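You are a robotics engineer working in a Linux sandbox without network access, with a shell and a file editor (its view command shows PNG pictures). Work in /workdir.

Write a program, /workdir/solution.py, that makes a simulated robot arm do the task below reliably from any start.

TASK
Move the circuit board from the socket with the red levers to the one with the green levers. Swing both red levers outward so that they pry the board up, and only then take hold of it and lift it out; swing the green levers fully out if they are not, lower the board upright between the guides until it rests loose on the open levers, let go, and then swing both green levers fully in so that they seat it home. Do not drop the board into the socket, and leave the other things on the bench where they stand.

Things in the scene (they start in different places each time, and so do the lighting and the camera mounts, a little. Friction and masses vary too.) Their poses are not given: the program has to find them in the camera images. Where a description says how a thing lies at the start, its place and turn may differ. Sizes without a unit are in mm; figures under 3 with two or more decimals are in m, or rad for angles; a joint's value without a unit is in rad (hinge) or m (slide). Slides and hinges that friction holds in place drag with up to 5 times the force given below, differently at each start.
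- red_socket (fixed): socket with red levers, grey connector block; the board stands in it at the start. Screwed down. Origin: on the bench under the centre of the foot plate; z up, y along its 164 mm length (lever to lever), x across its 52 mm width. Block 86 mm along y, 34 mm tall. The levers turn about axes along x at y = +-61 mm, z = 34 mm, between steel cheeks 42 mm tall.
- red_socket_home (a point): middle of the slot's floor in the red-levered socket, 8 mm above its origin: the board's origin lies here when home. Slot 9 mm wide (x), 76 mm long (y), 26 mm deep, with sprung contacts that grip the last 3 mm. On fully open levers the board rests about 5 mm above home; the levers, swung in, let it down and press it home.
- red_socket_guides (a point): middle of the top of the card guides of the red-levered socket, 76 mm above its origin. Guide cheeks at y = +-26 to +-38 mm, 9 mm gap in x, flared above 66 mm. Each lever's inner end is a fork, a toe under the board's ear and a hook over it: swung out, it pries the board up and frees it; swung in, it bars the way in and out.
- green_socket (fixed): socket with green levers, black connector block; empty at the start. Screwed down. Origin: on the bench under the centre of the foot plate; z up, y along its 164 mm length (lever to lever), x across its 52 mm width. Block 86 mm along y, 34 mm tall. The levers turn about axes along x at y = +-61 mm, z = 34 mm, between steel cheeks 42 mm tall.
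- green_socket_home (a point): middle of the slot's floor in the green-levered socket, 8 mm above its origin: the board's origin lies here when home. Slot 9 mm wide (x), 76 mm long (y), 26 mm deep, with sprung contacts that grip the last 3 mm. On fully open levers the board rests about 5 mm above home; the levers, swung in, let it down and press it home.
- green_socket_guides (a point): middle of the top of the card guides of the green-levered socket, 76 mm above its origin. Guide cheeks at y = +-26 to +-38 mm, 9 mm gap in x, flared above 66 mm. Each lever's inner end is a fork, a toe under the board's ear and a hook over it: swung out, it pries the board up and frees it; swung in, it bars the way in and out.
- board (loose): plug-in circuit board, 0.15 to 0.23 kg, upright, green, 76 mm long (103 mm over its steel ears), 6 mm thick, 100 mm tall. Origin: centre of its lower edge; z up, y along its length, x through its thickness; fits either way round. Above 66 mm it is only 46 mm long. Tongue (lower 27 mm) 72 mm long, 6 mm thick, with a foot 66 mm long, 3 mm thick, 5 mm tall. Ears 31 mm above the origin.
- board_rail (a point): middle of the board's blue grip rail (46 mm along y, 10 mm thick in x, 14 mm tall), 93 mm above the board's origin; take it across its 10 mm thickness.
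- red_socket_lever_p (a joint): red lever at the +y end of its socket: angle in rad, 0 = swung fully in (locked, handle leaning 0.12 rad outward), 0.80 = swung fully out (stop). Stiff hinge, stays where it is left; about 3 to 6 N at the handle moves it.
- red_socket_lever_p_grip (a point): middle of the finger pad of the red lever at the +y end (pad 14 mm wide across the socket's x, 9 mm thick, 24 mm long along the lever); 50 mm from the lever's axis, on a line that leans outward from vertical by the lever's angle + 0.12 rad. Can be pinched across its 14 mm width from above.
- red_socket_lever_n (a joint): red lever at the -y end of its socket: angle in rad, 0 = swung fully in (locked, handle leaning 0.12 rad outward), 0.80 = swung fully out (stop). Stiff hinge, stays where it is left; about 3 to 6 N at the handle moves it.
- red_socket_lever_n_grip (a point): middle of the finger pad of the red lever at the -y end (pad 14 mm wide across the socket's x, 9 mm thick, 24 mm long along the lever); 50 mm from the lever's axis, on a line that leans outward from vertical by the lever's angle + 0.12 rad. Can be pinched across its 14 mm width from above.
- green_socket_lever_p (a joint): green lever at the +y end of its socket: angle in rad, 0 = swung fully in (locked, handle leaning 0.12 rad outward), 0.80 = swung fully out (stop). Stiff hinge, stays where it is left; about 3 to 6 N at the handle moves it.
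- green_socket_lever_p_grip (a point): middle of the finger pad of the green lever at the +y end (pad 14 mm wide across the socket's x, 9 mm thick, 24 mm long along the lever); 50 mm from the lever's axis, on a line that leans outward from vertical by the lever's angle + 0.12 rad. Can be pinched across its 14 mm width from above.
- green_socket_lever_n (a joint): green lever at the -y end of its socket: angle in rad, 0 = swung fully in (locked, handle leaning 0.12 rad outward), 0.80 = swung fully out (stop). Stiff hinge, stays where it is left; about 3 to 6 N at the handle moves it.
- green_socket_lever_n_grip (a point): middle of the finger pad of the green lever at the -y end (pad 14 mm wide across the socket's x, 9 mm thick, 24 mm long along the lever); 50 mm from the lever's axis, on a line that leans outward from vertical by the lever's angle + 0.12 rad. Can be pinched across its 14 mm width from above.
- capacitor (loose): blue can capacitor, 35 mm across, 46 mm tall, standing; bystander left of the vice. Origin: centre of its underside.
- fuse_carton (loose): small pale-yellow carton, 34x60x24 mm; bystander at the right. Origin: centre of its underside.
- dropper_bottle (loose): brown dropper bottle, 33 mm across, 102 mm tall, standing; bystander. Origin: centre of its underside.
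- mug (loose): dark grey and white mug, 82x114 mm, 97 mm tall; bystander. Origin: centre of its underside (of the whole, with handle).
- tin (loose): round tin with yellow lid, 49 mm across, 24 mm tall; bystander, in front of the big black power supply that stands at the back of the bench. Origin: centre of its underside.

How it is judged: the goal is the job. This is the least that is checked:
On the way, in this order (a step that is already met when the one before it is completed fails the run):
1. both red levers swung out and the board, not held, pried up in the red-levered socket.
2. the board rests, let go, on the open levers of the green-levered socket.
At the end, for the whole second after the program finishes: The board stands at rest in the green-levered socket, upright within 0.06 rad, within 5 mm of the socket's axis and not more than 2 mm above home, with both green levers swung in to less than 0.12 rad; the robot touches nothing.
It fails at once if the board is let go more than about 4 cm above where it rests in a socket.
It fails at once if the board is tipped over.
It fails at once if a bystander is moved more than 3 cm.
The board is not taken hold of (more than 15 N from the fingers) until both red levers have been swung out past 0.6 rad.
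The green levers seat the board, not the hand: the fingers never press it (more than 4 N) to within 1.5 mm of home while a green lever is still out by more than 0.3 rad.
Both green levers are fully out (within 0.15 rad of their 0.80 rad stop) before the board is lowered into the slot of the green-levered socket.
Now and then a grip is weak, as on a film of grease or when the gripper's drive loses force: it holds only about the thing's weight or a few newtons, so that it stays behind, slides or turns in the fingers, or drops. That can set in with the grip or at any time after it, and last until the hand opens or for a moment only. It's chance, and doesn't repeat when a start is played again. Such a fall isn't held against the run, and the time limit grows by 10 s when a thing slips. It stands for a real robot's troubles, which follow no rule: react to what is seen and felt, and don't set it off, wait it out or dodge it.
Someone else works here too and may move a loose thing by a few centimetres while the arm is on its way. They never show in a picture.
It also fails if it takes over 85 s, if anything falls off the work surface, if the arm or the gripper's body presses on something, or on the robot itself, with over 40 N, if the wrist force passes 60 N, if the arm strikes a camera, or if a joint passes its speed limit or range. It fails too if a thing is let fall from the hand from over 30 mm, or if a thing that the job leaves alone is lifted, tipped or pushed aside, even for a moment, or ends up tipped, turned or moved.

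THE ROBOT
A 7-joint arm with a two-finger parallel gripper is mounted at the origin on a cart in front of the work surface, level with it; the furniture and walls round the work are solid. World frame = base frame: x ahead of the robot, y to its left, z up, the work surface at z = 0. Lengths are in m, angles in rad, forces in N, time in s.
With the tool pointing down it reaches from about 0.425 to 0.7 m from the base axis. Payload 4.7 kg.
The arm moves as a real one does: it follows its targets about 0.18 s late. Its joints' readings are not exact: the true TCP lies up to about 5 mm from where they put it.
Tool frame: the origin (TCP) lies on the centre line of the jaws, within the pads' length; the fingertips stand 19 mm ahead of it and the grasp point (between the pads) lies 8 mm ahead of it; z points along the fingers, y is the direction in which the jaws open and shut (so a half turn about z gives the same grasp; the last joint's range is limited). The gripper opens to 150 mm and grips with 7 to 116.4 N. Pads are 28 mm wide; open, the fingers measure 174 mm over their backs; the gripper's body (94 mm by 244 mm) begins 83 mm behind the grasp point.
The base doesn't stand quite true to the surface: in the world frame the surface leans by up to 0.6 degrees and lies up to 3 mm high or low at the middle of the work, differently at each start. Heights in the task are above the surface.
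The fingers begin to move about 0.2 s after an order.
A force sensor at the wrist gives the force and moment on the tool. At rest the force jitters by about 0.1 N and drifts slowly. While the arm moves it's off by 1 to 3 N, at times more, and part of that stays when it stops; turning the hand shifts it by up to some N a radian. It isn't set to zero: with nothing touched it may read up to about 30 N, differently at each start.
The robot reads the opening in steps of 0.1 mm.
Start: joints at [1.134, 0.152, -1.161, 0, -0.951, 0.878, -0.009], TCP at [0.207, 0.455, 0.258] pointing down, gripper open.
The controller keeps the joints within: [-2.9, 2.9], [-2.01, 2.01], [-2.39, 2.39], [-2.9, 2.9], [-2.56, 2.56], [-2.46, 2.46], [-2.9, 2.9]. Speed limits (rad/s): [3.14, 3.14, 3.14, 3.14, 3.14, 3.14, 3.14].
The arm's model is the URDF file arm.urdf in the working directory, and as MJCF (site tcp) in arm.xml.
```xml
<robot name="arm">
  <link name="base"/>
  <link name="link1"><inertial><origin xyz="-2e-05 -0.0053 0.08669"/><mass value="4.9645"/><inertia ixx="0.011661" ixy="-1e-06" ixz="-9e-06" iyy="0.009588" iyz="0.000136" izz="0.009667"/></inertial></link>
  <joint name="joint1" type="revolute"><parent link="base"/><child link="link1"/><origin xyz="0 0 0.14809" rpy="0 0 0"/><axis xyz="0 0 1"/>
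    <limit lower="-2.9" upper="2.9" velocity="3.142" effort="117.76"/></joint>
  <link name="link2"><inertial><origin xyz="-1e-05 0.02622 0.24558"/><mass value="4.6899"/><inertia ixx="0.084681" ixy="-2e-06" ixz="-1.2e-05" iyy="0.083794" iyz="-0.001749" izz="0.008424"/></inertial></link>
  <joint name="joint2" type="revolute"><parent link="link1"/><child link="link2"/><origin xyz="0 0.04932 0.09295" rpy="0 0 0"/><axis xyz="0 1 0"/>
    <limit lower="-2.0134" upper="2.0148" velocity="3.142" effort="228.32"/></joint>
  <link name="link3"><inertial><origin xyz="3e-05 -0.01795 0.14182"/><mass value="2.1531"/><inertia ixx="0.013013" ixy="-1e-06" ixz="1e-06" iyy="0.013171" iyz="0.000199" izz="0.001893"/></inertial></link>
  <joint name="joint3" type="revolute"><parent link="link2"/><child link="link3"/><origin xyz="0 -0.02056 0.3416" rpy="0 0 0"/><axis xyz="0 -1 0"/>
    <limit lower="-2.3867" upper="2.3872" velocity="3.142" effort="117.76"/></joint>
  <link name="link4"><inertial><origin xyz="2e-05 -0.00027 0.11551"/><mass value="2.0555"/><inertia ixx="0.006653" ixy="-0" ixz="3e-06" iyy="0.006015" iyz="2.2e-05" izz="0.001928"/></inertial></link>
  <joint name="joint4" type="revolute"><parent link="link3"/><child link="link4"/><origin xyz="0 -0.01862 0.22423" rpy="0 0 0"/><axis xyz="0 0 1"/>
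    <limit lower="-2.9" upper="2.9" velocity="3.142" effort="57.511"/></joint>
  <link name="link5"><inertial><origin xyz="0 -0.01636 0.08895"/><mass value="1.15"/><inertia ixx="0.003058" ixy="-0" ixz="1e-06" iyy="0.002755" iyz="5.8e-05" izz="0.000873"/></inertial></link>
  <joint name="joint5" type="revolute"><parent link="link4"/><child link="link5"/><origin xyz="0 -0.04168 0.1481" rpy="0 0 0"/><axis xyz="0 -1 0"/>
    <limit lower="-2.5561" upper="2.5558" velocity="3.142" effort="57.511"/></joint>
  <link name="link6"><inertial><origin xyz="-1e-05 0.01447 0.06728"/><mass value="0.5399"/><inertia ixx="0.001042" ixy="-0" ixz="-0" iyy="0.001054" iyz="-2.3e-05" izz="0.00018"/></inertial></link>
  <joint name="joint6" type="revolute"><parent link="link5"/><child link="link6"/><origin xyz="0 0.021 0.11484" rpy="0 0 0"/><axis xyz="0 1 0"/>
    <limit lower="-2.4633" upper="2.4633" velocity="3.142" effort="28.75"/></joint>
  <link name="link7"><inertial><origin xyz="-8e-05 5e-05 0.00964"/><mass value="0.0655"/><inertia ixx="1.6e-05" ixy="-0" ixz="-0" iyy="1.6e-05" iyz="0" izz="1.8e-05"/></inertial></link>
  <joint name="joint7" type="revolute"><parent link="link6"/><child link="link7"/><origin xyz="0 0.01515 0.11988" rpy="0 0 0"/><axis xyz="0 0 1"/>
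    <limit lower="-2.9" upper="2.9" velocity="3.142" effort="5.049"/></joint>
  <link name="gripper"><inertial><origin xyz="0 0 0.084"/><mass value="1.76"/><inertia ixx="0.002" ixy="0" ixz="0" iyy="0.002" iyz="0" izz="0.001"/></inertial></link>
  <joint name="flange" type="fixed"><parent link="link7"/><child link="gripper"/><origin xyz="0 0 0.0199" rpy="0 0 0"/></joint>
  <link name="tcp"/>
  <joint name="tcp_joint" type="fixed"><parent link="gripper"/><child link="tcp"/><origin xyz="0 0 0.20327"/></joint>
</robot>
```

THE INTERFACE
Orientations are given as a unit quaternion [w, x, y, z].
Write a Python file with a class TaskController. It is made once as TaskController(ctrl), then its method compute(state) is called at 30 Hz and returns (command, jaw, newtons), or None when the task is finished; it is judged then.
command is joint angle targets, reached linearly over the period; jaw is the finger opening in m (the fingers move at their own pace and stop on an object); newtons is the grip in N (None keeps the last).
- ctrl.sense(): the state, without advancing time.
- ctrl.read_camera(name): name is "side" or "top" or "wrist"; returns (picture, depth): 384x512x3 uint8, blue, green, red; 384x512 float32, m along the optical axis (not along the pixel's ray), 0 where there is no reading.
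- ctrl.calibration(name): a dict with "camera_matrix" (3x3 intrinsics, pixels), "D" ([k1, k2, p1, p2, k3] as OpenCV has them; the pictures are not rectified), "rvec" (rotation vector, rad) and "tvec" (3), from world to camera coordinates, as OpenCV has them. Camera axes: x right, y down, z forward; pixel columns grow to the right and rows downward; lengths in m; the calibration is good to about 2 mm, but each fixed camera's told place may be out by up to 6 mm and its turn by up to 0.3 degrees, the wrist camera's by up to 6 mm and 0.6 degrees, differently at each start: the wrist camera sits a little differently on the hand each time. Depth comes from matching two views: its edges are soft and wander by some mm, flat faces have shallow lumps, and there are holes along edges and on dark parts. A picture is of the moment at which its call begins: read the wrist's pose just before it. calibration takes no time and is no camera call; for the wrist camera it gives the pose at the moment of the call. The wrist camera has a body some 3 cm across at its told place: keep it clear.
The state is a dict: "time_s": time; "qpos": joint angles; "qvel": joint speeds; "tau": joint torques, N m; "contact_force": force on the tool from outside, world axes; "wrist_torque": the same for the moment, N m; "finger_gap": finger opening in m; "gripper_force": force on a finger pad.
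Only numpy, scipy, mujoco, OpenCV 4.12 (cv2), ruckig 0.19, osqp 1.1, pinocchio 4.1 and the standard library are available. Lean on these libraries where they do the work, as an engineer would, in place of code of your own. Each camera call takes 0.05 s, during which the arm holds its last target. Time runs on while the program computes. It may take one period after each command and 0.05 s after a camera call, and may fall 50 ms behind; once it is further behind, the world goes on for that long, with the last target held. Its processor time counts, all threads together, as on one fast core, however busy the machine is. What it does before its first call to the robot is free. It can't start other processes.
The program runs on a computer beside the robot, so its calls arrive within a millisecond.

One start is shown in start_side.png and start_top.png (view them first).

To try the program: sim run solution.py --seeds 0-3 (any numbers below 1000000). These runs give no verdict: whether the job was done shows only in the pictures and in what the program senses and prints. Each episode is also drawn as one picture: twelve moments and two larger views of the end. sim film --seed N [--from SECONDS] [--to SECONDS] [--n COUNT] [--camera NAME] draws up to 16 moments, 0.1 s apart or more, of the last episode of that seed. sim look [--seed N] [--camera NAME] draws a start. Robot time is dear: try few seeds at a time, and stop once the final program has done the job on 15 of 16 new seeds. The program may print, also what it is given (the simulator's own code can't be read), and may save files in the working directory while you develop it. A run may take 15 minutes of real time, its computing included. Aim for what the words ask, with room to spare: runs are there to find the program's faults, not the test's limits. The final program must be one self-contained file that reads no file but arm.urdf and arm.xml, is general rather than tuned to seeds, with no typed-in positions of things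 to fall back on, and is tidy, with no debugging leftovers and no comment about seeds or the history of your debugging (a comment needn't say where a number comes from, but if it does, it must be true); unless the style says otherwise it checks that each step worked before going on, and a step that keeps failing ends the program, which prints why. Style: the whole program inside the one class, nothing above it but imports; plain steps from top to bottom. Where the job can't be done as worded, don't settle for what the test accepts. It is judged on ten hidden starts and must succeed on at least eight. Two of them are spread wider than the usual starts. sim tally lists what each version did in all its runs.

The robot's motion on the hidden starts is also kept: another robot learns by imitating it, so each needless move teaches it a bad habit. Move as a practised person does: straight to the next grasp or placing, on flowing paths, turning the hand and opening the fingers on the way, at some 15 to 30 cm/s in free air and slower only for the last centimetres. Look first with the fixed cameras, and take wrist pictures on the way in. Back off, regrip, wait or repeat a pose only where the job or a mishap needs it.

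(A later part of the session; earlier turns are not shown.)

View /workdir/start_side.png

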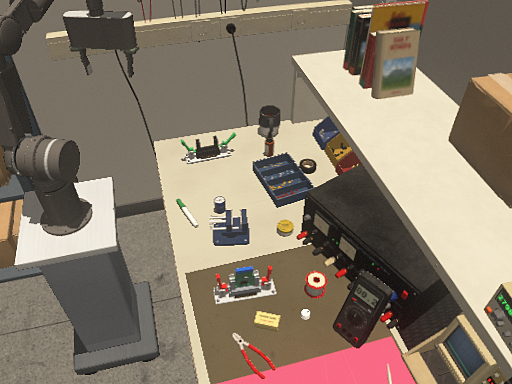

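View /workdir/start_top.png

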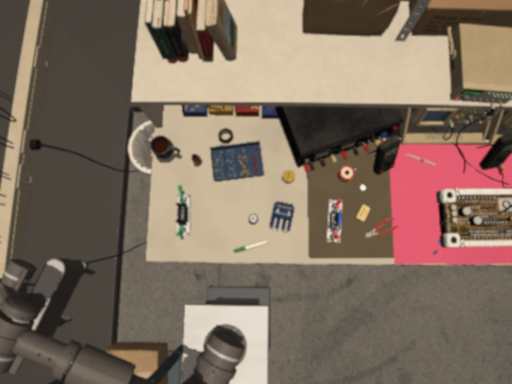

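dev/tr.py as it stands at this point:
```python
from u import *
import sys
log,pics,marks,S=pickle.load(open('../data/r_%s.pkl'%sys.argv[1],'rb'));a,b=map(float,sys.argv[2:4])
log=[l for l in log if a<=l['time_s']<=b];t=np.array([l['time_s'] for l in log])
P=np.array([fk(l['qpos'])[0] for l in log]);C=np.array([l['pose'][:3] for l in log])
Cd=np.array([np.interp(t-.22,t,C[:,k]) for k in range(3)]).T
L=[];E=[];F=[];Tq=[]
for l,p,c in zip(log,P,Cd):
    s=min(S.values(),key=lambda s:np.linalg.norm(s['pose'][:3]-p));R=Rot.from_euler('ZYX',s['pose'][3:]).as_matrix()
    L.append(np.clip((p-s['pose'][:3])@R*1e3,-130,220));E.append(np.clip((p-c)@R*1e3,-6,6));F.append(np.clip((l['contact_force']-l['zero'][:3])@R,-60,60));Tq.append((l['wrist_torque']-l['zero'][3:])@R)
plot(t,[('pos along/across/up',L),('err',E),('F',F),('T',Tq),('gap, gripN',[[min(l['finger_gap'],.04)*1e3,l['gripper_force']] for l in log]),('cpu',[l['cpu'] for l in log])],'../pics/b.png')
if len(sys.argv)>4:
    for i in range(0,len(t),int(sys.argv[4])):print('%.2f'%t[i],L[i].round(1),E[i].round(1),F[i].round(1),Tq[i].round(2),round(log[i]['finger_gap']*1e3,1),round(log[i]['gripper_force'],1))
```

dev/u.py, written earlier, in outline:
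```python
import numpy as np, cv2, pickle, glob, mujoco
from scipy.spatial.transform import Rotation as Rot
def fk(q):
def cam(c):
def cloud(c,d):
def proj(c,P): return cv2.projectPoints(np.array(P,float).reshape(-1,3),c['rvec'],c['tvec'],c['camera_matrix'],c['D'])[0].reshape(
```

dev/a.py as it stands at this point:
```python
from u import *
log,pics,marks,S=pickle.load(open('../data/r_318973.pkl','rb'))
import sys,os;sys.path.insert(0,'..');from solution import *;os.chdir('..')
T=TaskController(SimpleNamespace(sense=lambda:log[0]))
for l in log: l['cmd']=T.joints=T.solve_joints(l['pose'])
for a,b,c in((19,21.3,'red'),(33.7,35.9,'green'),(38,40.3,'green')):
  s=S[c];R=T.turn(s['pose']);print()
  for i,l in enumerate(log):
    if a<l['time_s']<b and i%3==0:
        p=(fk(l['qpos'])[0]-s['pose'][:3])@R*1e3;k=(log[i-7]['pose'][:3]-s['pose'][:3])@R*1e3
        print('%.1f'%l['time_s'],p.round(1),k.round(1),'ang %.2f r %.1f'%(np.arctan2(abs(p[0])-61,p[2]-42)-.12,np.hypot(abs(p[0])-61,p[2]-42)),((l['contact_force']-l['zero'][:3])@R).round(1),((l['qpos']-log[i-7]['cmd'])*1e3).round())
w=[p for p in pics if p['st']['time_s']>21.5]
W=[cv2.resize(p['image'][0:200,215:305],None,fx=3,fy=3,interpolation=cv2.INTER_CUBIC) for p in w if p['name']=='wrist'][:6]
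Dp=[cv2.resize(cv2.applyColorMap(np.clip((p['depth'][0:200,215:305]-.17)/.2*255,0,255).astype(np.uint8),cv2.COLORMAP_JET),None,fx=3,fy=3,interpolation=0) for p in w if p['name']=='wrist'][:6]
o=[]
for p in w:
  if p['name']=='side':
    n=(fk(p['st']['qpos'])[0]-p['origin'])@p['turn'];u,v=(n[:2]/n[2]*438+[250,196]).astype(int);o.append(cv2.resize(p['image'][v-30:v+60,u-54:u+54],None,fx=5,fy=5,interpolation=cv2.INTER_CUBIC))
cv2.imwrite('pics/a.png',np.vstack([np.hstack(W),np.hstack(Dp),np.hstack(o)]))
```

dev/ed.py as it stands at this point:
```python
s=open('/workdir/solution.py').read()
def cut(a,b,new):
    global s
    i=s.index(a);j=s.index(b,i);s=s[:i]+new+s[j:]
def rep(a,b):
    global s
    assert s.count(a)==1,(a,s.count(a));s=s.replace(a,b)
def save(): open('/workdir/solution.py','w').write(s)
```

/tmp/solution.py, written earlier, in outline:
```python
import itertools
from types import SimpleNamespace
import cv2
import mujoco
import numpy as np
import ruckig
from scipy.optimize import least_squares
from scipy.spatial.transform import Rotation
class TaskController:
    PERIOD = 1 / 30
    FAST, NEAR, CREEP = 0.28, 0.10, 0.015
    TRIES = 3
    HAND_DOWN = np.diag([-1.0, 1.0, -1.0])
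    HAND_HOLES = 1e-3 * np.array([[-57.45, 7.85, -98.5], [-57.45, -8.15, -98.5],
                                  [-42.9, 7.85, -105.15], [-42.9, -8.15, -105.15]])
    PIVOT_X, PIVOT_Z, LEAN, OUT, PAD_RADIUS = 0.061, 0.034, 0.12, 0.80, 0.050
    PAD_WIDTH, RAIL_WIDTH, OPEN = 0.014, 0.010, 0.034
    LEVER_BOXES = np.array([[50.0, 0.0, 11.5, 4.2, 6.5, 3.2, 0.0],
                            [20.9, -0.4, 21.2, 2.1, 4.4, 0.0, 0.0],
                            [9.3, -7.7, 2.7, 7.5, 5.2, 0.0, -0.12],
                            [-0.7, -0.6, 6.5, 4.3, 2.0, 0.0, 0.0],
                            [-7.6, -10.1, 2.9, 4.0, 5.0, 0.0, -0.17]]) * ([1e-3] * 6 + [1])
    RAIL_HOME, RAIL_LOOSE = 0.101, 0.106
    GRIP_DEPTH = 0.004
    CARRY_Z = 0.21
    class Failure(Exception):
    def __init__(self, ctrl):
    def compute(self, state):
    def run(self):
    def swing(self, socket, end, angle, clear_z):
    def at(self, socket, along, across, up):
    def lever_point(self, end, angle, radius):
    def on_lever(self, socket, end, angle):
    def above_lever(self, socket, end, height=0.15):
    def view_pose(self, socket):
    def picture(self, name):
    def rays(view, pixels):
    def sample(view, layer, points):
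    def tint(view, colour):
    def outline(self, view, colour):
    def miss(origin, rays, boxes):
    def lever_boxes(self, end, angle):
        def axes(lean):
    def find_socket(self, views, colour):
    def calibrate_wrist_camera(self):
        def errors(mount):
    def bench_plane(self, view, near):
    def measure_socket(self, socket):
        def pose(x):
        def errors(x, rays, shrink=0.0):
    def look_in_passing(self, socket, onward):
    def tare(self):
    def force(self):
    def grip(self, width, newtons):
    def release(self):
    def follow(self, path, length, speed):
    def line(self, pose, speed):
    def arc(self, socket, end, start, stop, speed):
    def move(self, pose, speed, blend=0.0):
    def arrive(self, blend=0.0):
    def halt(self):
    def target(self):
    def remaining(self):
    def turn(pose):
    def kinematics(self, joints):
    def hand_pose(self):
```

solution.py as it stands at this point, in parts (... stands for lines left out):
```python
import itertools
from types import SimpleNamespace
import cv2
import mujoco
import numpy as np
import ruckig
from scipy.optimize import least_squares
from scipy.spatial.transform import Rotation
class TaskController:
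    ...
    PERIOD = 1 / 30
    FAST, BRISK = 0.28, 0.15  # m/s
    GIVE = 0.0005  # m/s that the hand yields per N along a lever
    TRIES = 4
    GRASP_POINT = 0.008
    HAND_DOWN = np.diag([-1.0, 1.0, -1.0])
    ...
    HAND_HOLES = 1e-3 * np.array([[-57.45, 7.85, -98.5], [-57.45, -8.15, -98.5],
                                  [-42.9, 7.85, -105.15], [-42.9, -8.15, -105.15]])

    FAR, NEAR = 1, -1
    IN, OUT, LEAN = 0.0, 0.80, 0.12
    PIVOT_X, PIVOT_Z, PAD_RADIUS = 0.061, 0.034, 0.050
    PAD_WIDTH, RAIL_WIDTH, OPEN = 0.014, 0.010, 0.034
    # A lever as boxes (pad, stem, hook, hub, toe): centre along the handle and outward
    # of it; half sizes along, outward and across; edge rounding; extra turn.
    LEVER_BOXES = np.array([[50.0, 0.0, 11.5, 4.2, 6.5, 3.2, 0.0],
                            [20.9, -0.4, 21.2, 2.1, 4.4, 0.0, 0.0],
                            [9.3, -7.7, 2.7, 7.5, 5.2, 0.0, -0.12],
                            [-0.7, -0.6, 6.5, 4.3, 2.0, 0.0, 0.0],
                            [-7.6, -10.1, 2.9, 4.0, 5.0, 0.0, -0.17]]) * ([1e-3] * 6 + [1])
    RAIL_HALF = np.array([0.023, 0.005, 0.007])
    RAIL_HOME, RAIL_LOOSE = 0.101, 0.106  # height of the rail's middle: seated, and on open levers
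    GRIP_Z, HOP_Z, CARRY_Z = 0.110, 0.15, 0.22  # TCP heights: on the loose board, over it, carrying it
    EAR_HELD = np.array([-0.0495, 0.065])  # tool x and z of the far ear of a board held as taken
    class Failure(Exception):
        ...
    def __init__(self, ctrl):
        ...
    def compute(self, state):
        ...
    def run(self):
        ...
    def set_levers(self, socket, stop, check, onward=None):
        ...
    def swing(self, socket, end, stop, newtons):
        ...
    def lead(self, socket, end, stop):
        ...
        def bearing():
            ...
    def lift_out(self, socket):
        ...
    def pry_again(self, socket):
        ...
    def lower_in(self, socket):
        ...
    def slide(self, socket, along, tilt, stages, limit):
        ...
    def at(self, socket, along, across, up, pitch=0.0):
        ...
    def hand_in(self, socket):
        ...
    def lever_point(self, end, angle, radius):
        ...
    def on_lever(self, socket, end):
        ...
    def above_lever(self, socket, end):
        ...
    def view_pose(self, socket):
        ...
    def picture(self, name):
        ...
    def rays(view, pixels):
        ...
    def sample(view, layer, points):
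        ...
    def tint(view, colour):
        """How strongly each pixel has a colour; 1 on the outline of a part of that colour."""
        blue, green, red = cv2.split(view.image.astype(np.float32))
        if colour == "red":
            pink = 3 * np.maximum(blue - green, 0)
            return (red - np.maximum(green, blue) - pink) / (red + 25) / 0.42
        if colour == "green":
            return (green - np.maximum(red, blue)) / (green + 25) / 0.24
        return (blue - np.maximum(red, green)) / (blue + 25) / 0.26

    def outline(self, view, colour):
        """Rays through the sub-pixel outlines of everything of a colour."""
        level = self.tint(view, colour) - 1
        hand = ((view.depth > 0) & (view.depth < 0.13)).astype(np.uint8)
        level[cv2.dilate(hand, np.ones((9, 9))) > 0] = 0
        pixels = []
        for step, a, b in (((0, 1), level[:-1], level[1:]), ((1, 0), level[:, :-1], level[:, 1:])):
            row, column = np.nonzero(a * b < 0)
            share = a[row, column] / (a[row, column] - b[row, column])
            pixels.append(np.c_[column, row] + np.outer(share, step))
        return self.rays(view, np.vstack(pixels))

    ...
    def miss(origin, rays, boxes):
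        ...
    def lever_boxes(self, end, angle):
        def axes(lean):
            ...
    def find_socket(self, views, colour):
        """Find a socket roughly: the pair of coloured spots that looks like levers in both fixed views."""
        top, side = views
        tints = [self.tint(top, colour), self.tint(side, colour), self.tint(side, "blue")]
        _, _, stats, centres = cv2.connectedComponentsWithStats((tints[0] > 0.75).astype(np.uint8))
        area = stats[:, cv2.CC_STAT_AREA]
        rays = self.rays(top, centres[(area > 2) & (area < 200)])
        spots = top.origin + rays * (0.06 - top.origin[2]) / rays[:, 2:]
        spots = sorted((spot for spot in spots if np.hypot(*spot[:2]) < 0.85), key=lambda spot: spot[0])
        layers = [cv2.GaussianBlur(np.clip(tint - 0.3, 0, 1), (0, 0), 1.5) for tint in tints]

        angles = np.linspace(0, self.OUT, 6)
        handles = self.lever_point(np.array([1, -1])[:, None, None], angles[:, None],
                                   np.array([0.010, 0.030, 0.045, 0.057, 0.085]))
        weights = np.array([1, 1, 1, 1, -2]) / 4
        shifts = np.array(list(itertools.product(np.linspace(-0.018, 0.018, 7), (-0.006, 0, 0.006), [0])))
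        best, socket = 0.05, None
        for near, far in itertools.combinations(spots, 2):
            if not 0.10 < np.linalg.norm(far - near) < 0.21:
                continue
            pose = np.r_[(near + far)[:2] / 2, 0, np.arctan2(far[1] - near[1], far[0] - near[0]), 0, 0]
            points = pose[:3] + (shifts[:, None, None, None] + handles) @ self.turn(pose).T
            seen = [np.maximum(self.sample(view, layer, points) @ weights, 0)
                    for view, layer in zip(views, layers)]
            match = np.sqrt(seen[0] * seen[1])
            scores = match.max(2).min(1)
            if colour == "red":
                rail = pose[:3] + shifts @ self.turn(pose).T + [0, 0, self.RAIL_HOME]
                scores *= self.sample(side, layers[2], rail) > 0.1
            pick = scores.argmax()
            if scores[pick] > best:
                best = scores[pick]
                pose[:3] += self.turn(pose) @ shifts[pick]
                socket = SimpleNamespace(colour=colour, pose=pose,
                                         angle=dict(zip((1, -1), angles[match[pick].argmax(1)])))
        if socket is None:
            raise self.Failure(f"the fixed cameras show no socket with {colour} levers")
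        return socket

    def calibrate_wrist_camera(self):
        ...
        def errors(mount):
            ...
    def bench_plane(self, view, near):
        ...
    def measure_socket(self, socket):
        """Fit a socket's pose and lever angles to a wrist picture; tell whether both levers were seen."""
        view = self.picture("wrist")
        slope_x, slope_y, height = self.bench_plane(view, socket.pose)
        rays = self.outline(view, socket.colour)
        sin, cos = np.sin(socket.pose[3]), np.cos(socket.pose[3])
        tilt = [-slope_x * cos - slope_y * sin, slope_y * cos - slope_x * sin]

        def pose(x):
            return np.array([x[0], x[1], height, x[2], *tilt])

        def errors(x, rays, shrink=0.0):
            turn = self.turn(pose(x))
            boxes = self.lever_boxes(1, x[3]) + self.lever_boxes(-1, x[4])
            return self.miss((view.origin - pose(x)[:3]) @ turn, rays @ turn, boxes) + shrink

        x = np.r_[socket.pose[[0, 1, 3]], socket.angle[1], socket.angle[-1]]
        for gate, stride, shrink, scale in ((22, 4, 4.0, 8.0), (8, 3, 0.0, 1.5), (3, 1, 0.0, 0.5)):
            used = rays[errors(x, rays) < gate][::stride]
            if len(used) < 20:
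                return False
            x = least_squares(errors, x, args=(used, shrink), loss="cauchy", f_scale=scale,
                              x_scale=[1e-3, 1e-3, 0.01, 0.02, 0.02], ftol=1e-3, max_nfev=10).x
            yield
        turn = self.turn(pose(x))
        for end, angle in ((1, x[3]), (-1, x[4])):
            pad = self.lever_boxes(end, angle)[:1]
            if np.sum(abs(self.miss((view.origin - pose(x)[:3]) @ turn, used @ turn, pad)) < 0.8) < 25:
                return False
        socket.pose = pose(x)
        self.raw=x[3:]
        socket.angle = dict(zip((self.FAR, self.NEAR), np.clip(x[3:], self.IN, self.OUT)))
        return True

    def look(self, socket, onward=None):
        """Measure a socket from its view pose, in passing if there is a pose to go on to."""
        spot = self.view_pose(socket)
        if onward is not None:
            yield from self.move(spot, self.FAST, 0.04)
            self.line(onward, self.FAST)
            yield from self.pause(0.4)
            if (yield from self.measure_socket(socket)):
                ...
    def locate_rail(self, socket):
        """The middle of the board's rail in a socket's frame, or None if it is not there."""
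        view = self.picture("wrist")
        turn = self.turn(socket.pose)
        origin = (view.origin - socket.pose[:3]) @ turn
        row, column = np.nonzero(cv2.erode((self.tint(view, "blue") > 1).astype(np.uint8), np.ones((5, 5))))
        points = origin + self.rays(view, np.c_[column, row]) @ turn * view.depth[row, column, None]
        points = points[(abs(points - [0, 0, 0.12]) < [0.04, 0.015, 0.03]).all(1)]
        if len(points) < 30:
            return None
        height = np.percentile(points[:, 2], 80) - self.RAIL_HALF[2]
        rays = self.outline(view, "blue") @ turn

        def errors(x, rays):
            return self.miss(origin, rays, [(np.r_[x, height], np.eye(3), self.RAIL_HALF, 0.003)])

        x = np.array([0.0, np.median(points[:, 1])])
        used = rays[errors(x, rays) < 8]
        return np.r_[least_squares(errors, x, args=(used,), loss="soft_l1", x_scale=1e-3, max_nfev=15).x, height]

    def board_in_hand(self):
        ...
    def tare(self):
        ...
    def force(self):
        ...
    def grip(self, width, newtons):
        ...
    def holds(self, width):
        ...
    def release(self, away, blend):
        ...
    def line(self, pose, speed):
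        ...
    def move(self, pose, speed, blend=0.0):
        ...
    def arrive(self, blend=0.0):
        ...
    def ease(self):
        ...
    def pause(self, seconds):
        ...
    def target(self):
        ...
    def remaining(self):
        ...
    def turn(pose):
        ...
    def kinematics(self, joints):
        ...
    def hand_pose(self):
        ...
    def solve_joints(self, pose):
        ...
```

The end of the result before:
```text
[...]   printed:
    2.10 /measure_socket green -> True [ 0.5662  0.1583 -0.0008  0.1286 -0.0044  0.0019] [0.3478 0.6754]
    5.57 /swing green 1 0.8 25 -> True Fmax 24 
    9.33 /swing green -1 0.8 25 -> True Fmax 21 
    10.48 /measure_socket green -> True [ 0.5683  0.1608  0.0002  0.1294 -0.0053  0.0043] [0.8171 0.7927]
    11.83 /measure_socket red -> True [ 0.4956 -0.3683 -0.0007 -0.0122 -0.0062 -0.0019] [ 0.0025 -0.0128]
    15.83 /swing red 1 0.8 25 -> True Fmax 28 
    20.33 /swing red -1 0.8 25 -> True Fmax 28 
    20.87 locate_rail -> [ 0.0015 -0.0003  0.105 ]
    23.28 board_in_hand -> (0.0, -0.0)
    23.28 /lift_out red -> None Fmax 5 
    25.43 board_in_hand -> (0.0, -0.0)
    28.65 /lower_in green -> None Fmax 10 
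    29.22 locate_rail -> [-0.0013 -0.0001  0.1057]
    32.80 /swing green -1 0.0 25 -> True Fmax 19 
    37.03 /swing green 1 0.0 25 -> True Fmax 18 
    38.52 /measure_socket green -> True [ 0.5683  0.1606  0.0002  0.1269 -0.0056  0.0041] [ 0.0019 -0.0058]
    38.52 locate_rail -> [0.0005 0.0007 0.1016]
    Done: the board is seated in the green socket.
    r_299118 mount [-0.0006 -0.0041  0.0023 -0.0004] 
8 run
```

```bash
cd /workdir/dev; python3 tr.py 316627 24.3 26.8 2; cat > a.py <<'E'
from u import *
o=[]
for n,ts in(('293073',(7.82,36.97,38.02)),('301887',(12.75,))):
    log,pics,marks,S=pickle.load(open('../data/r_%s.pkl'%n,'rb'))
    for t in ts:
        p=[p for p in pics if p['st']['time_s']<t-.02][-1];o.append(cv2.resize(p['image'][:300],None,fx=1.9,fy=1.9,interpolation=cv2.INTER_CUBIC))
cv2.imwrite('../pics/a.png',np.vstack([np.hstack(o[:2]),np.hstack(o[2:])]))
E
python3 a.py
```

View /workdir/pics/a.png

```text
24.32 [ -1.5   0.6 110.8] [-0.1  0.6  0.8] [-0.2 -0.  -0.1] [-0.01  0.02  0.  ] 31.5 0.0
24.38 [ -1.5   0.6 110.6] [-0.1  0.6  0.6] [ 0.2  0.1 -0.1] [0. 0. 0.] 20.4 0.0
24.45 [ -1.5  -0.2 110.4] [-0.1 -0.2  0.4] [ 0.  -3.2  0.9] [-0.14  0.01  0.01] 9.8 59.7
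24.52 [ -1.4  -0.4 110.4] [ 0.1 -0.4  0.4] [-0.2 -1.6  1.2] [-0.1   0.04 -0.  ] 9.8 59.7
24.58 [ -1.4  -0.2 110.4] [ 0.  -0.2  0.4] [-0.2 -1.   1.3] [-0.2   0.06  0.  ] 9.8 59.7
24.65 [ -1.4  -0.3 110.4] [ 0.  -0.3  0.4] [-0.2 -0.5  1.4] [-0.15  0.07  0.  ] 9.8 59.7
24.72 [ -1.4  -0.3 110.4] [ 0.  -0.3  0.4] [-0.2 -0.4  1.4] [-0.08  0.08  0.  ] 9.8 59.7
24.78 [ -1.5  -0.2 110.4] [ 0.  -0.2 -0.1] [ 0.2 -0.3  0.8] [-0.14 -0.08  0.01] 9.8 59.7
24.85 [ -1.5  -0.3 110.4] [ 0.  -0.3 -2.1] [ 0.3 -0.5  1. ] [-0.12 -0.07  0.01] 9.8 59.7
24.92 [ -2.1  -0.3 110.7] [-0.6 -0.3 -4.9] [ 2.5 -0.2 -1.7] [-0.01 -0.65  0.01] 9.8 59.7
24.98 [ -3.4  -0.4 112.8] [-1.9 -0.4 -6. ] [ 1.9 -0.5 -3.9] [-0.   -0.8   0.02] 9.8 59.7
25.05 [ -3.3  -0.4 116.8] [-1.8 -0.4 -5.4] [ 1.8  1.3 -2.2] [-0.01 -0.54  0.01] 9.8 59.7
25.12 [ -4.   -0.4 121.5] [-2.5 -0.4 -3.4] [-0.4  0.7 -1.9] [ 0.02 -0.01  0.01] 9.8 59.7
25.18 [ -5.3  -0.5 126.8] [-3.8 -0.5 -0.9] [-0.8  0.1 -2.7] [-0.02  0.04  0.  ] 9.8 59.7
25.25 [ -5.5  -0.5 134.1] [-4.  -0.5  1.2] [-1.   0.4 -3.9] [ 0.03  0.03 -0.  ] 9.8 59.7
25.32 [ -4.7  -0.9 142.8] [-3.2 -0.9  2. ] [-0.6 -1.1 -2.4] [-0.1  -0.02 -0.01] 9.9 18.8
25.38 [ -3.8  -0.7 151.3] [-2.3 -0.7  0.9] [-0.9 -0.  -1.3] [-0.17  0.01 -0.02] 9.9 16.8
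25.45 [ -2.9  -0.7 156.6] [-1.4 -0.7 -3.8] [-0.1 -1.  -0.1] [-0.21 -0.02  0.  ] 9.8 60.0
25.52 [ -2.5  -0.6 157.8] [-1.  -0.6 -5.4] [ 0.4 -0.7 -0.3] [-0.23 -0.07 -0.  ] 9.8 60.0
25.58 [ -2.7  -0.6 157. ] [-1.3 -0.6 -3.9] [-2.1 -1.1 -2.3] [-0.27  0.35  0.01] 9.8 60.0
25.65 [  1.6  -0.4 156.4] [ 3.  -0.4  1.8] [ 1.2 -2.1  1.9] [-0.49 -0.    0.  ] 9.8 60.0
25.72 [  5.   -0.5 149.6] [ 6.  -0.5  3.8] [ 1.7 -2.9 -0.9] [-0.48 -0.09 -0.02] 9.8 60.0
25.78 [  4.9  -0.5 141. ] [ 6.  -0.5  4.5] [ 0.7 -1.8 -2.5] [-0.51 -0.02 -0.03] 9.8 60.0
25.85 [  3.3  -0.7 134.3] [ 4.8 -0.7  6. ] [-0.  -0.6 -2. ] [-0.37 -0.02  0.  ] 9.8 60.0
25.92 [  1.3  -0.7 127.5] [ 2.7 -0.7  5.6] [ 0.  -0.1 -1.8] [-0.39 -0.01 -0.  ] 9.8 60.0
25.98 [ -0.5  -0.8 121.6] [ 0.9 -0.8  3.8] [-0.8 -0.7 -1.8] [-0.38  0.09  0.01] 9.8 60.0
26.05 [ -0.7  -0.9 117.1] [ 0.8 -0.9  2.8] [-0. -1. -2.] [-0.34  0.   -0.  ] 9.8 60.0
26.12 [ -0.9  -0.9 114.3] [ 0.6 -0.9  2.8] [-1.1 -1.3  2. ] [-0.4   0.04  0.01] 9.8 60.0
26.18 [ -0.3  -0.5 113.8] [ 1.1 -0.5  3.6] [-0.4  1.7  1.5] [ 0.14  0.01 -0.01] 12.1 0.0
26.25 [  0.2  -0.1 111.8] [ 1.7 -0.1  1.8] [ 0.6  0.1 -1. ] [-0.04 -0.05  0.  ] 23.2 0.0
26.32 [ -0.5  -0.2 111.1] [ 1.  -0.2  1.1] [-0.6  0.3  0.1] [ 0.02  0.02 -0.  ] 31.3 0.0
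26.38 [ -0.9  -0.3 110.7] [ 0.6 -0.3  0.7] [ 0.  -0.1  0.4] [0.   0.01 0.  ] 33.3 0.0
26.45 [ -1.   -0.3 110.4] [ 0.4 -0.3  0.4] [ 0.1 -0.2 -0.2] [-0.01 -0.    0.  ] 33.9 0.0
26.52 [ -1.1  -0.3 110.3] [ 0.3 -0.3  0.3] [ 0.1  0.1 -0.1] [ 0.01 -0.01  0.  ] 33.9 0.0
26.58 [ -1.2  -0.3 110.2] [ 0.3 -0.3  0.2] [-0.  -0.   0.1] [-0.01 -0.   -0.01] 34.0 0.0
26.65 [ -1.3  -0.3 110.1] [ 0.2 -0.3  0.1] [0.  0.1 0.1] [ 0.01  0.   -0.  ] 34.0 0.0
26.72 [ -1.3  -0.3 110.1] [ 0.2 -0.3  0.1] [ 0.1 -0.1 -0. ] [-0.01 -0.01  0.  ] 26.5 0.0
26.78 [ -1.3  -0.3 110.1] [ 0.1 -0.3  0.1] [-0.1  0.2  0. ] [0.   0.   0.01] 13.6 0.0
```

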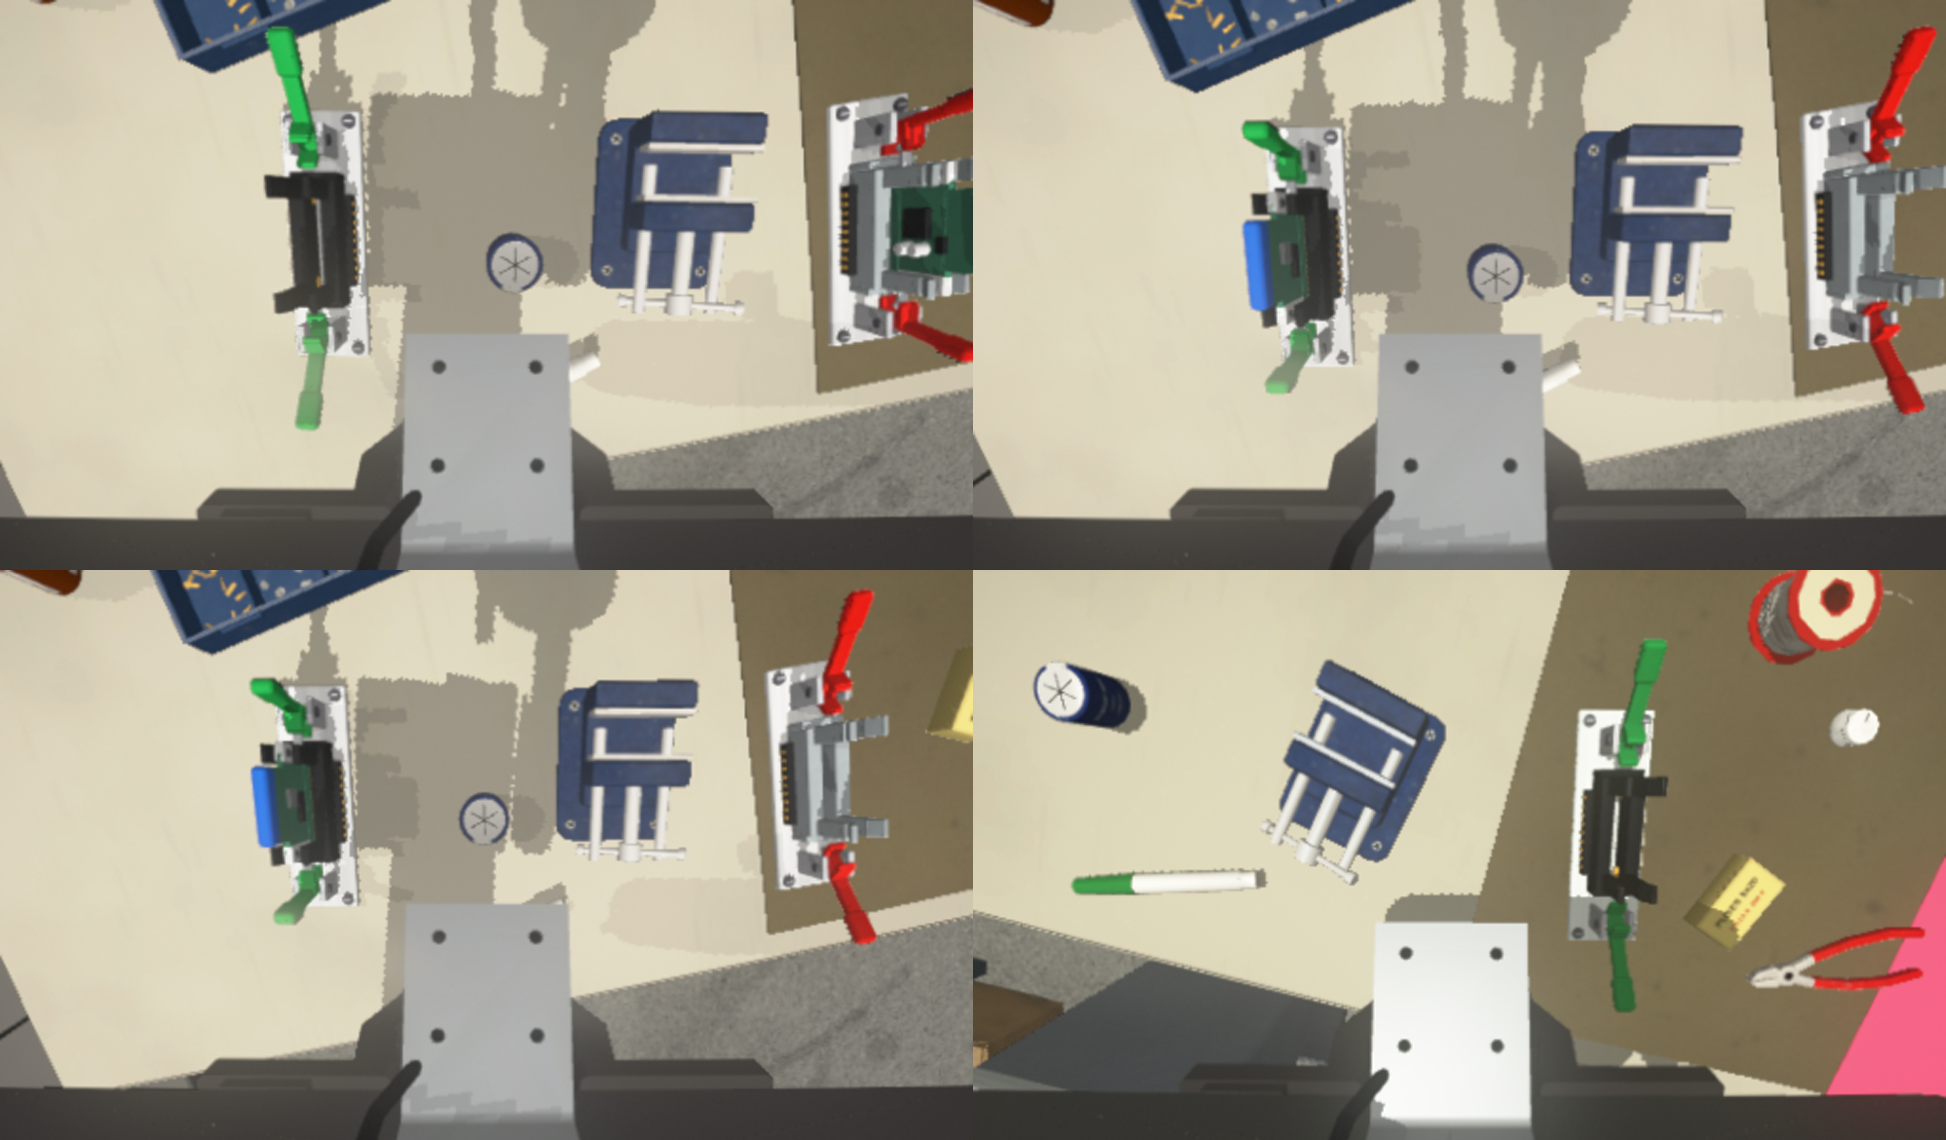

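```bash
cd /workdir/dev; python3 - <<'E'
from ed import *
cut('''        """How strongly each pixel''','''        hand = ((view''','''        """How strongly each pixel has a colour, in grey levels; about zero for the bench."""
        blue, green, red = cv2.split(view.image.astype(np.float32))
        if colour == "red":
            pink = 3 * np.maximum(blue - green - 4, 0)
            return red - 1.25 * green + 0.25 * blue - pink
        if colour == "green":
            return green - 0.75 * red - 0.25 * blue
        return blue - 0.5 * (red + green)

    def outline(self, view, colour):
        """Rays through the sub-pixel outlines of everything of a colour, leaving out the hand's edge.

        An outline lies halfway between the tints on its two sides, which holds in shade and glare.
        """
        tint = self.tint(view, colour)
        high, low = cv2.dilate(tint, np.ones((5, 5))), cv2.erode(tint, np.ones((5, 5)))
        level = (tint - (high + low) / 2) * ((high > 18) & (low < 0.3 * high))
''')
rep('self.tint(view, "blue") > 1)','self.tint(view, "blue") > 18)')
cut('''        _, _, stats, centres''','''        spots = top.origin''','''        tints = [cv2.morphologyEx(np.maximum(tint, 0), cv2.MORPH_TOPHAT, np.ones((15, 15))) for tint in tints]
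        strong = (tints[0] > 15) & (tints[0] > 0.4 * cv2.dilate(tints[0], np.ones((7, 7))))
        _, _, stats, centres = cv2.connectedComponentsWithStats(strong.astype(np.uint8))
        area = stats[:, cv2.CC_STAT_AREA]
        rays = self.rays(top, centres[(area > 4) & (area < 200)])
''')
rep("np.clip(tint - 0.3, 0, 1)","np.clip((tint - 8) / 40, 0, 1)")
save()
E
cat > off.py <<'E'
from u import *
import sys,os,time;sys.path.insert(0,'/workdir');from solution import *;os.chdir('/workdir')
def runs():
    for f in sorted(glob.glob('data/r_*'),key=os.path.getmtime):
        log,pics,marks,S=pickle.load(open(f,'rb'));T=TaskController(SimpleNamespace(sense=lambda:log[0]));yield f[7:13],T,log,pics,marks,S
def drive(g):
    try:
        while 1: next(g)
    except StopIteration as e: return e.value
def views(pics,marks):
    for m in marks:
        if m[1]=='/measure_socket': yield m,SimpleNamespace(**[p for p in pics if p['st']['time_s']<m[0]-.02][-1])
E
cat > shape2.py <<'E'
from off import *
V=[]
for n,T,log,pics,marks,S in runs():
    first=True;seen=set()
    for m,v in views(pics,marks):
        if first: first=False;continue
        if not m[4]: continue
        a=0. if m[6][0]<.4 else .8
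        if (m[2],a) in seen or (m[2],a)==('red',.8): continue
        seen.add((m[2],a))
        pose=m[5].copy();pose[2]+=.0004-.0017*(pose[1]<-.3);R=T.turn(pose);o=(v.origin-pose[:3])@R;r=T.outline(v,m[2])@R
        r=r[abs(T.miss(o,r,T.lever_boxes(1,a)+T.lever_boxes(-1,a)))<3];V.append((o,r,a))
B0=T.LEVER_BOXES.copy();N=len(V);print(N)
def res(z):
    T.LEVER_BOXES=B0+z[:35].reshape(5,7)*([1e-3]*6+[.02]);out=[]
    for (o,r,a),d in zip(V,z[35:].reshape(N,3)):
        R=Rot.from_euler('z',d[2]*.01).as_matrix();out.append(T.miss((o-[d[0]*1e-3,d[1]*1e-3,0])@R,r@R,T.lever_boxes(1,a)+T.lever_boxes(-1,a)))
    return np.concatenate(out+[z[:35]*1.5,z[[0,1,6,12,19,26,33]]*300])
r=least_squares(res,np.zeros(35+3*N),loss='cauchy',f_scale=.5,max_nfev=40);res(r.x);print((T.LEVER_BOXES/([1e-3]*6+[1])).round(2),np.median(abs(r.fun)))
E
python3 shape2.py
```

```text
42
[[50.   -0.12 11.05  3.45  5.81  1.13 -0.  ]
 [17.73 -0.39 20.98  2.86  3.88 -0.    0.01]
 [ 9.67 -7.94  1.72  7.52  5.16  0.   -0.12]
 [-0.87 -0.23  6.91  3.52  2.63 -0.   -0.19]
 [-7.89 -9.41  1.49  4.55  5.25 -0.   -0.23]] 0.2568453540137434
```

```bash
cd /workdir/dev; python3 - <<'E'
from ed import *
cut("    LEVER_BOXES = np.array(","* ([1e-3]",'''    LEVER_BOXES = np.array([[50.0, -0.1, 11.1, 3.5, 5.8, 1.1, 0.0],
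                            [17.7, -0.4, 21.0, 2.9, 3.9, 0.0, 0.01],
                            [9.7, -7.9, 1.7, 7.5, 5.2, 0.0, -0.12],
                            [-0.9, -0.2, 6.9, 3.5, 2.6, 0.0, -0.19],
                            [-7.9, -9.4, 1.5, 4.6, 5.2, 0.0, -0.23]]) ''')
cut("        def pose(x):","    def look(",'''        def pose(x):
            return np.r_[x[:4], tilt]

        def misses(x, rays, boxes=None):
            turn = self.turn(pose(x))
            boxes = boxes or self.lever_boxes(self.FAR, x[4]) + self.lever_boxes(self.NEAR, x[5])
            return self.miss((view.origin - x[:3]) @ turn, rays @ turn, boxes)

        def errors(x, rays, shrink, anchor):
            return np.r_[misses(x, rays) + shrink, np.full(16, anchor * 1e3 * (x[2] - height))]

        # From coarse to fine. The height is only loosely tied to the bench's at the end: a mat may cover it.
        x = np.r_[socket.pose[:2], height, socket.pose[3], socket.angle[self.FAR], socket.angle[self.NEAR]]
        for gate, stride, shrink, anchor, scale in ((22, 4, 4, 10, 8.0), (8, 3, 0, 2, 1.5), (3, 1, 0, ANCH, 0.5)):
            used = rays[misses(x, rays) < gate][::stride]
            if len(used) < 20:
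                return False
            x = least_squares(errors, x, args=(used, shrink, anchor), loss="cauchy", f_scale=scale,
                              x_scale=[1e-3, 1e-3, 1e-3, 0.01, 0.02, 0.02], ftol=1e-3, max_nfev=10).x
            yield
        for end, angle in ((self.FAR, x[4]), (self.NEAR, x[5])):
            if np.sum(abs(misses(x, used, self.lever_boxes(end, angle)[:1])) < 0.8) < 25:
                return False
        socket.pose = pose(x)
        self.raw=np.r_[x[4:],x[2]-height]
        socket.angle = dict(zip((self.FAR, self.NEAR), np.clip(x[4:], self.IN, self.OUT)))
        return True

''')
save()
E
cat > ev.py <<'E'
from off import *
import solution
rng=np.random.default_rng(0)
for A in map(float,sys.argv[1:]):
  solution.ANCH=A;out=[];rails=[];cp=[]
  for n,T,log,pics,marks,S in runs():
    first=True
    for m,v in views(pics,marks):
        s=SimpleNamespace(**S[m[2]]);ref=s.pose.copy();a=m[6][:2] if m[4] else ([.8,.8] if m[0]<20 else [0,0])
        s.pose=ref+np.r_[rng.uniform(-.012,.012,2),0,rng.uniform(-.08,.08),0,0];s.angle=dict(zip((1,-1),np.clip(a+rng.uniform(-.25,.25,2),0,.8)))
        T.picture=lambda n:v;t=time.process_time();ok=drive(T.measure_socket(s));cp.append(time.process_time()-t)
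        if not ok or abs(s.pose-ref)[:3].max()>.005 or abs(T.raw[:2]-a).max()>.1: print('BAD',n,m[0],ok,s.pose-ref,T.raw,a);first=False;continue
        if not first: out.append([ref[1]<-.3,a[0]>.4,*(T.raw[:2]-.8*(a[0]>.4)),T.raw[2]*1e3])
        if not first and a[0]<.4: rails.append([ref[1]<-.3,*T.locate_rail(s)*1e3])
        first=False
  o=np.array(out);r=np.array(rails);print(A,max(cp))
  for mat in(0,1):
    for op in(0,1):
        k=o[(o[:,0]==mat)&(o[:,1]==op),2:];print(' mat',mat,'open',op,k.mean(0),k.std(0),abs(k).max(0))
    k=r[r[:,0]==mat,1:];print('   rail',k.mean(0),k.std(0),k.max(0))
E
python3 ev.py 5 .3 .1
```

```text
BAD 314973 11.8333 False [ 0.0098 -0.011   0.      0.0516  0.      0.    ] [ 0.7973  0.793  -0.    ] [-0.0082 -0.014 ]
BAD 293073 36.9667 False [ 0.0017 -0.0118  0.      0.0436  0.      0.    ] [-0.0029 -0.0091  0.    ] [0, 0]
BAD 328941 13.4 False [ 0.01   -0.0089  0.     -0.0682  0.      0.    ] [ 0.7921  0.7804 -0.    ] [ 0.0072 -0.006 ]
5.0 0.053768316000000205
 mat 0 open 0 [-0.0004  0.0048  0.    ] [0.007  0.0059 0.0009] [0.0115 0.0151 0.0025]
 mat 0 open 1 [ 0.0087 -0.0047 -0.0011] [0.0105 0.012  0.002 ] [0.0226 0.0206 0.006 ]
   rail [  0.1833   0.5075 101.4336] [0.483  0.5818 0.2581] [  0.9618   1.5969 101.7898]
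 mat 1 open 0 [-0.006  -0.0114  0.0002] [0.008  0.0073 0.001 ] [0.0254 0.0207 0.0018]
 mat 1 open 1 [-0.0118 -0.0287 -0.0033] [0.0059 0.019  0.0024] [0.0233 0.0564 0.0058]
   rail [ 0.0852 -0.7691 99.3788] [0.3939 0.4676 0.4782] [  0.8324   0.0917 100.3616]
BAD 329945 15.3667 False [ 0.0077 -0.0026  0.     -0.0053  0.      0.    ] [ 0.7916  0.7925 -0.0011] [ 0.008  -0.0041]
BAD 329945 44.9833 False [0.0081 0.0062 0.     0.0306 0.     0.    ] [ 0.7916  0.7925 -0.0011] [-0.0034 -0.0228]
BAD 345748 45.95 False [0.011  0.0052 0.     0.0769 0.     0.    ] [0.0098 0.0007 0.    ] [-0.0139 -0.0134]
BAD 314973 11.8333 False [ 0.0026 -0.0074  0.     -0.0612  0.      0.    ] [ 0.8021  0.7993 -0.0004] [-0.0082 -0.014 ]
0.3 0.06889613400000005
 mat 0 open 0 [-0.0007  0.0045  0.0362] [0.007  0.0055 0.2437] [0.0098 0.015  0.6665]
 mat 0 open 1 [ 0.0106 -0.0031 -0.1912] [0.0105 0.0121 0.3815] [0.0219 0.0166 1.2546]
   rail [  0.1957   0.5289 101.4312] [0.4701 0.6141 0.2831] [  0.939    1.6089 101.7596]
 mat 1 open 0 [-0.0051 -0.0115  0.0926] [0.0084 0.0082 0.2279] [0.0256 0.0203 0.4414]
 mat 1 open 1 [-0.0075 -0.0224 -0.8374] [0.0039 0.0152 0.6272] [0.0165 0.0458 1.5269]
   rail [ 0.0185 -0.8976 99.229 ] [0.3905 0.4371 0.4597] [  0.8939   0.0889 100.3886]
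BAD 312122 15.2 True [ 0.0001 -0.0006 -0.0012 -0.0014 -0.0009  0.0011] [ 0.0005  6.2918 -0.0011] [-0.0033 -0.0049]
BAD 293073 36.9667 False [ 0.0066 -0.0116  0.      0.0103  0.      0.    ] [-0.0076 -0.0226  0.002 ] [0, 0]
BAD 328941 40.75 False [0.0092 0.0012 0.     0.033  0.     0.    ] [ 0.0057 -0.0023  0.0003] [-0.0095 -0.0178]
0.1 0.07890197999999948
 mat 0 open 0 [-0.      0.0033  0.145 ] [0.0071 0.0053 0.9702] [0.015  0.014  2.9927]
 mat 0 open 1 [ 0.0117 -0.0024 -0.3497] [0.0114 0.0122 0.6397] [0.0236 0.0159 1.9342]
   rail [  0.1546   0.516  101.2756] [0.5074 0.705  0.9409] [  0.8976   1.7198 102.9706]
 mat 1 open 0 [-0.0064 -0.0137  0.2404] [0.0087 0.0085 0.9784] [0.0251 0.0253 1.9947]
 mat 1 open 1 [-0.0033 -0.0168 -1.3626] [0.0043 0.0109 1.1146] [0.009  0.0328 2.624 ]
   rail [ 0.03   -0.8219 99.0679] [0.3721 0.6896 1.0901] [  0.9161   0.2522 101.2512]
```

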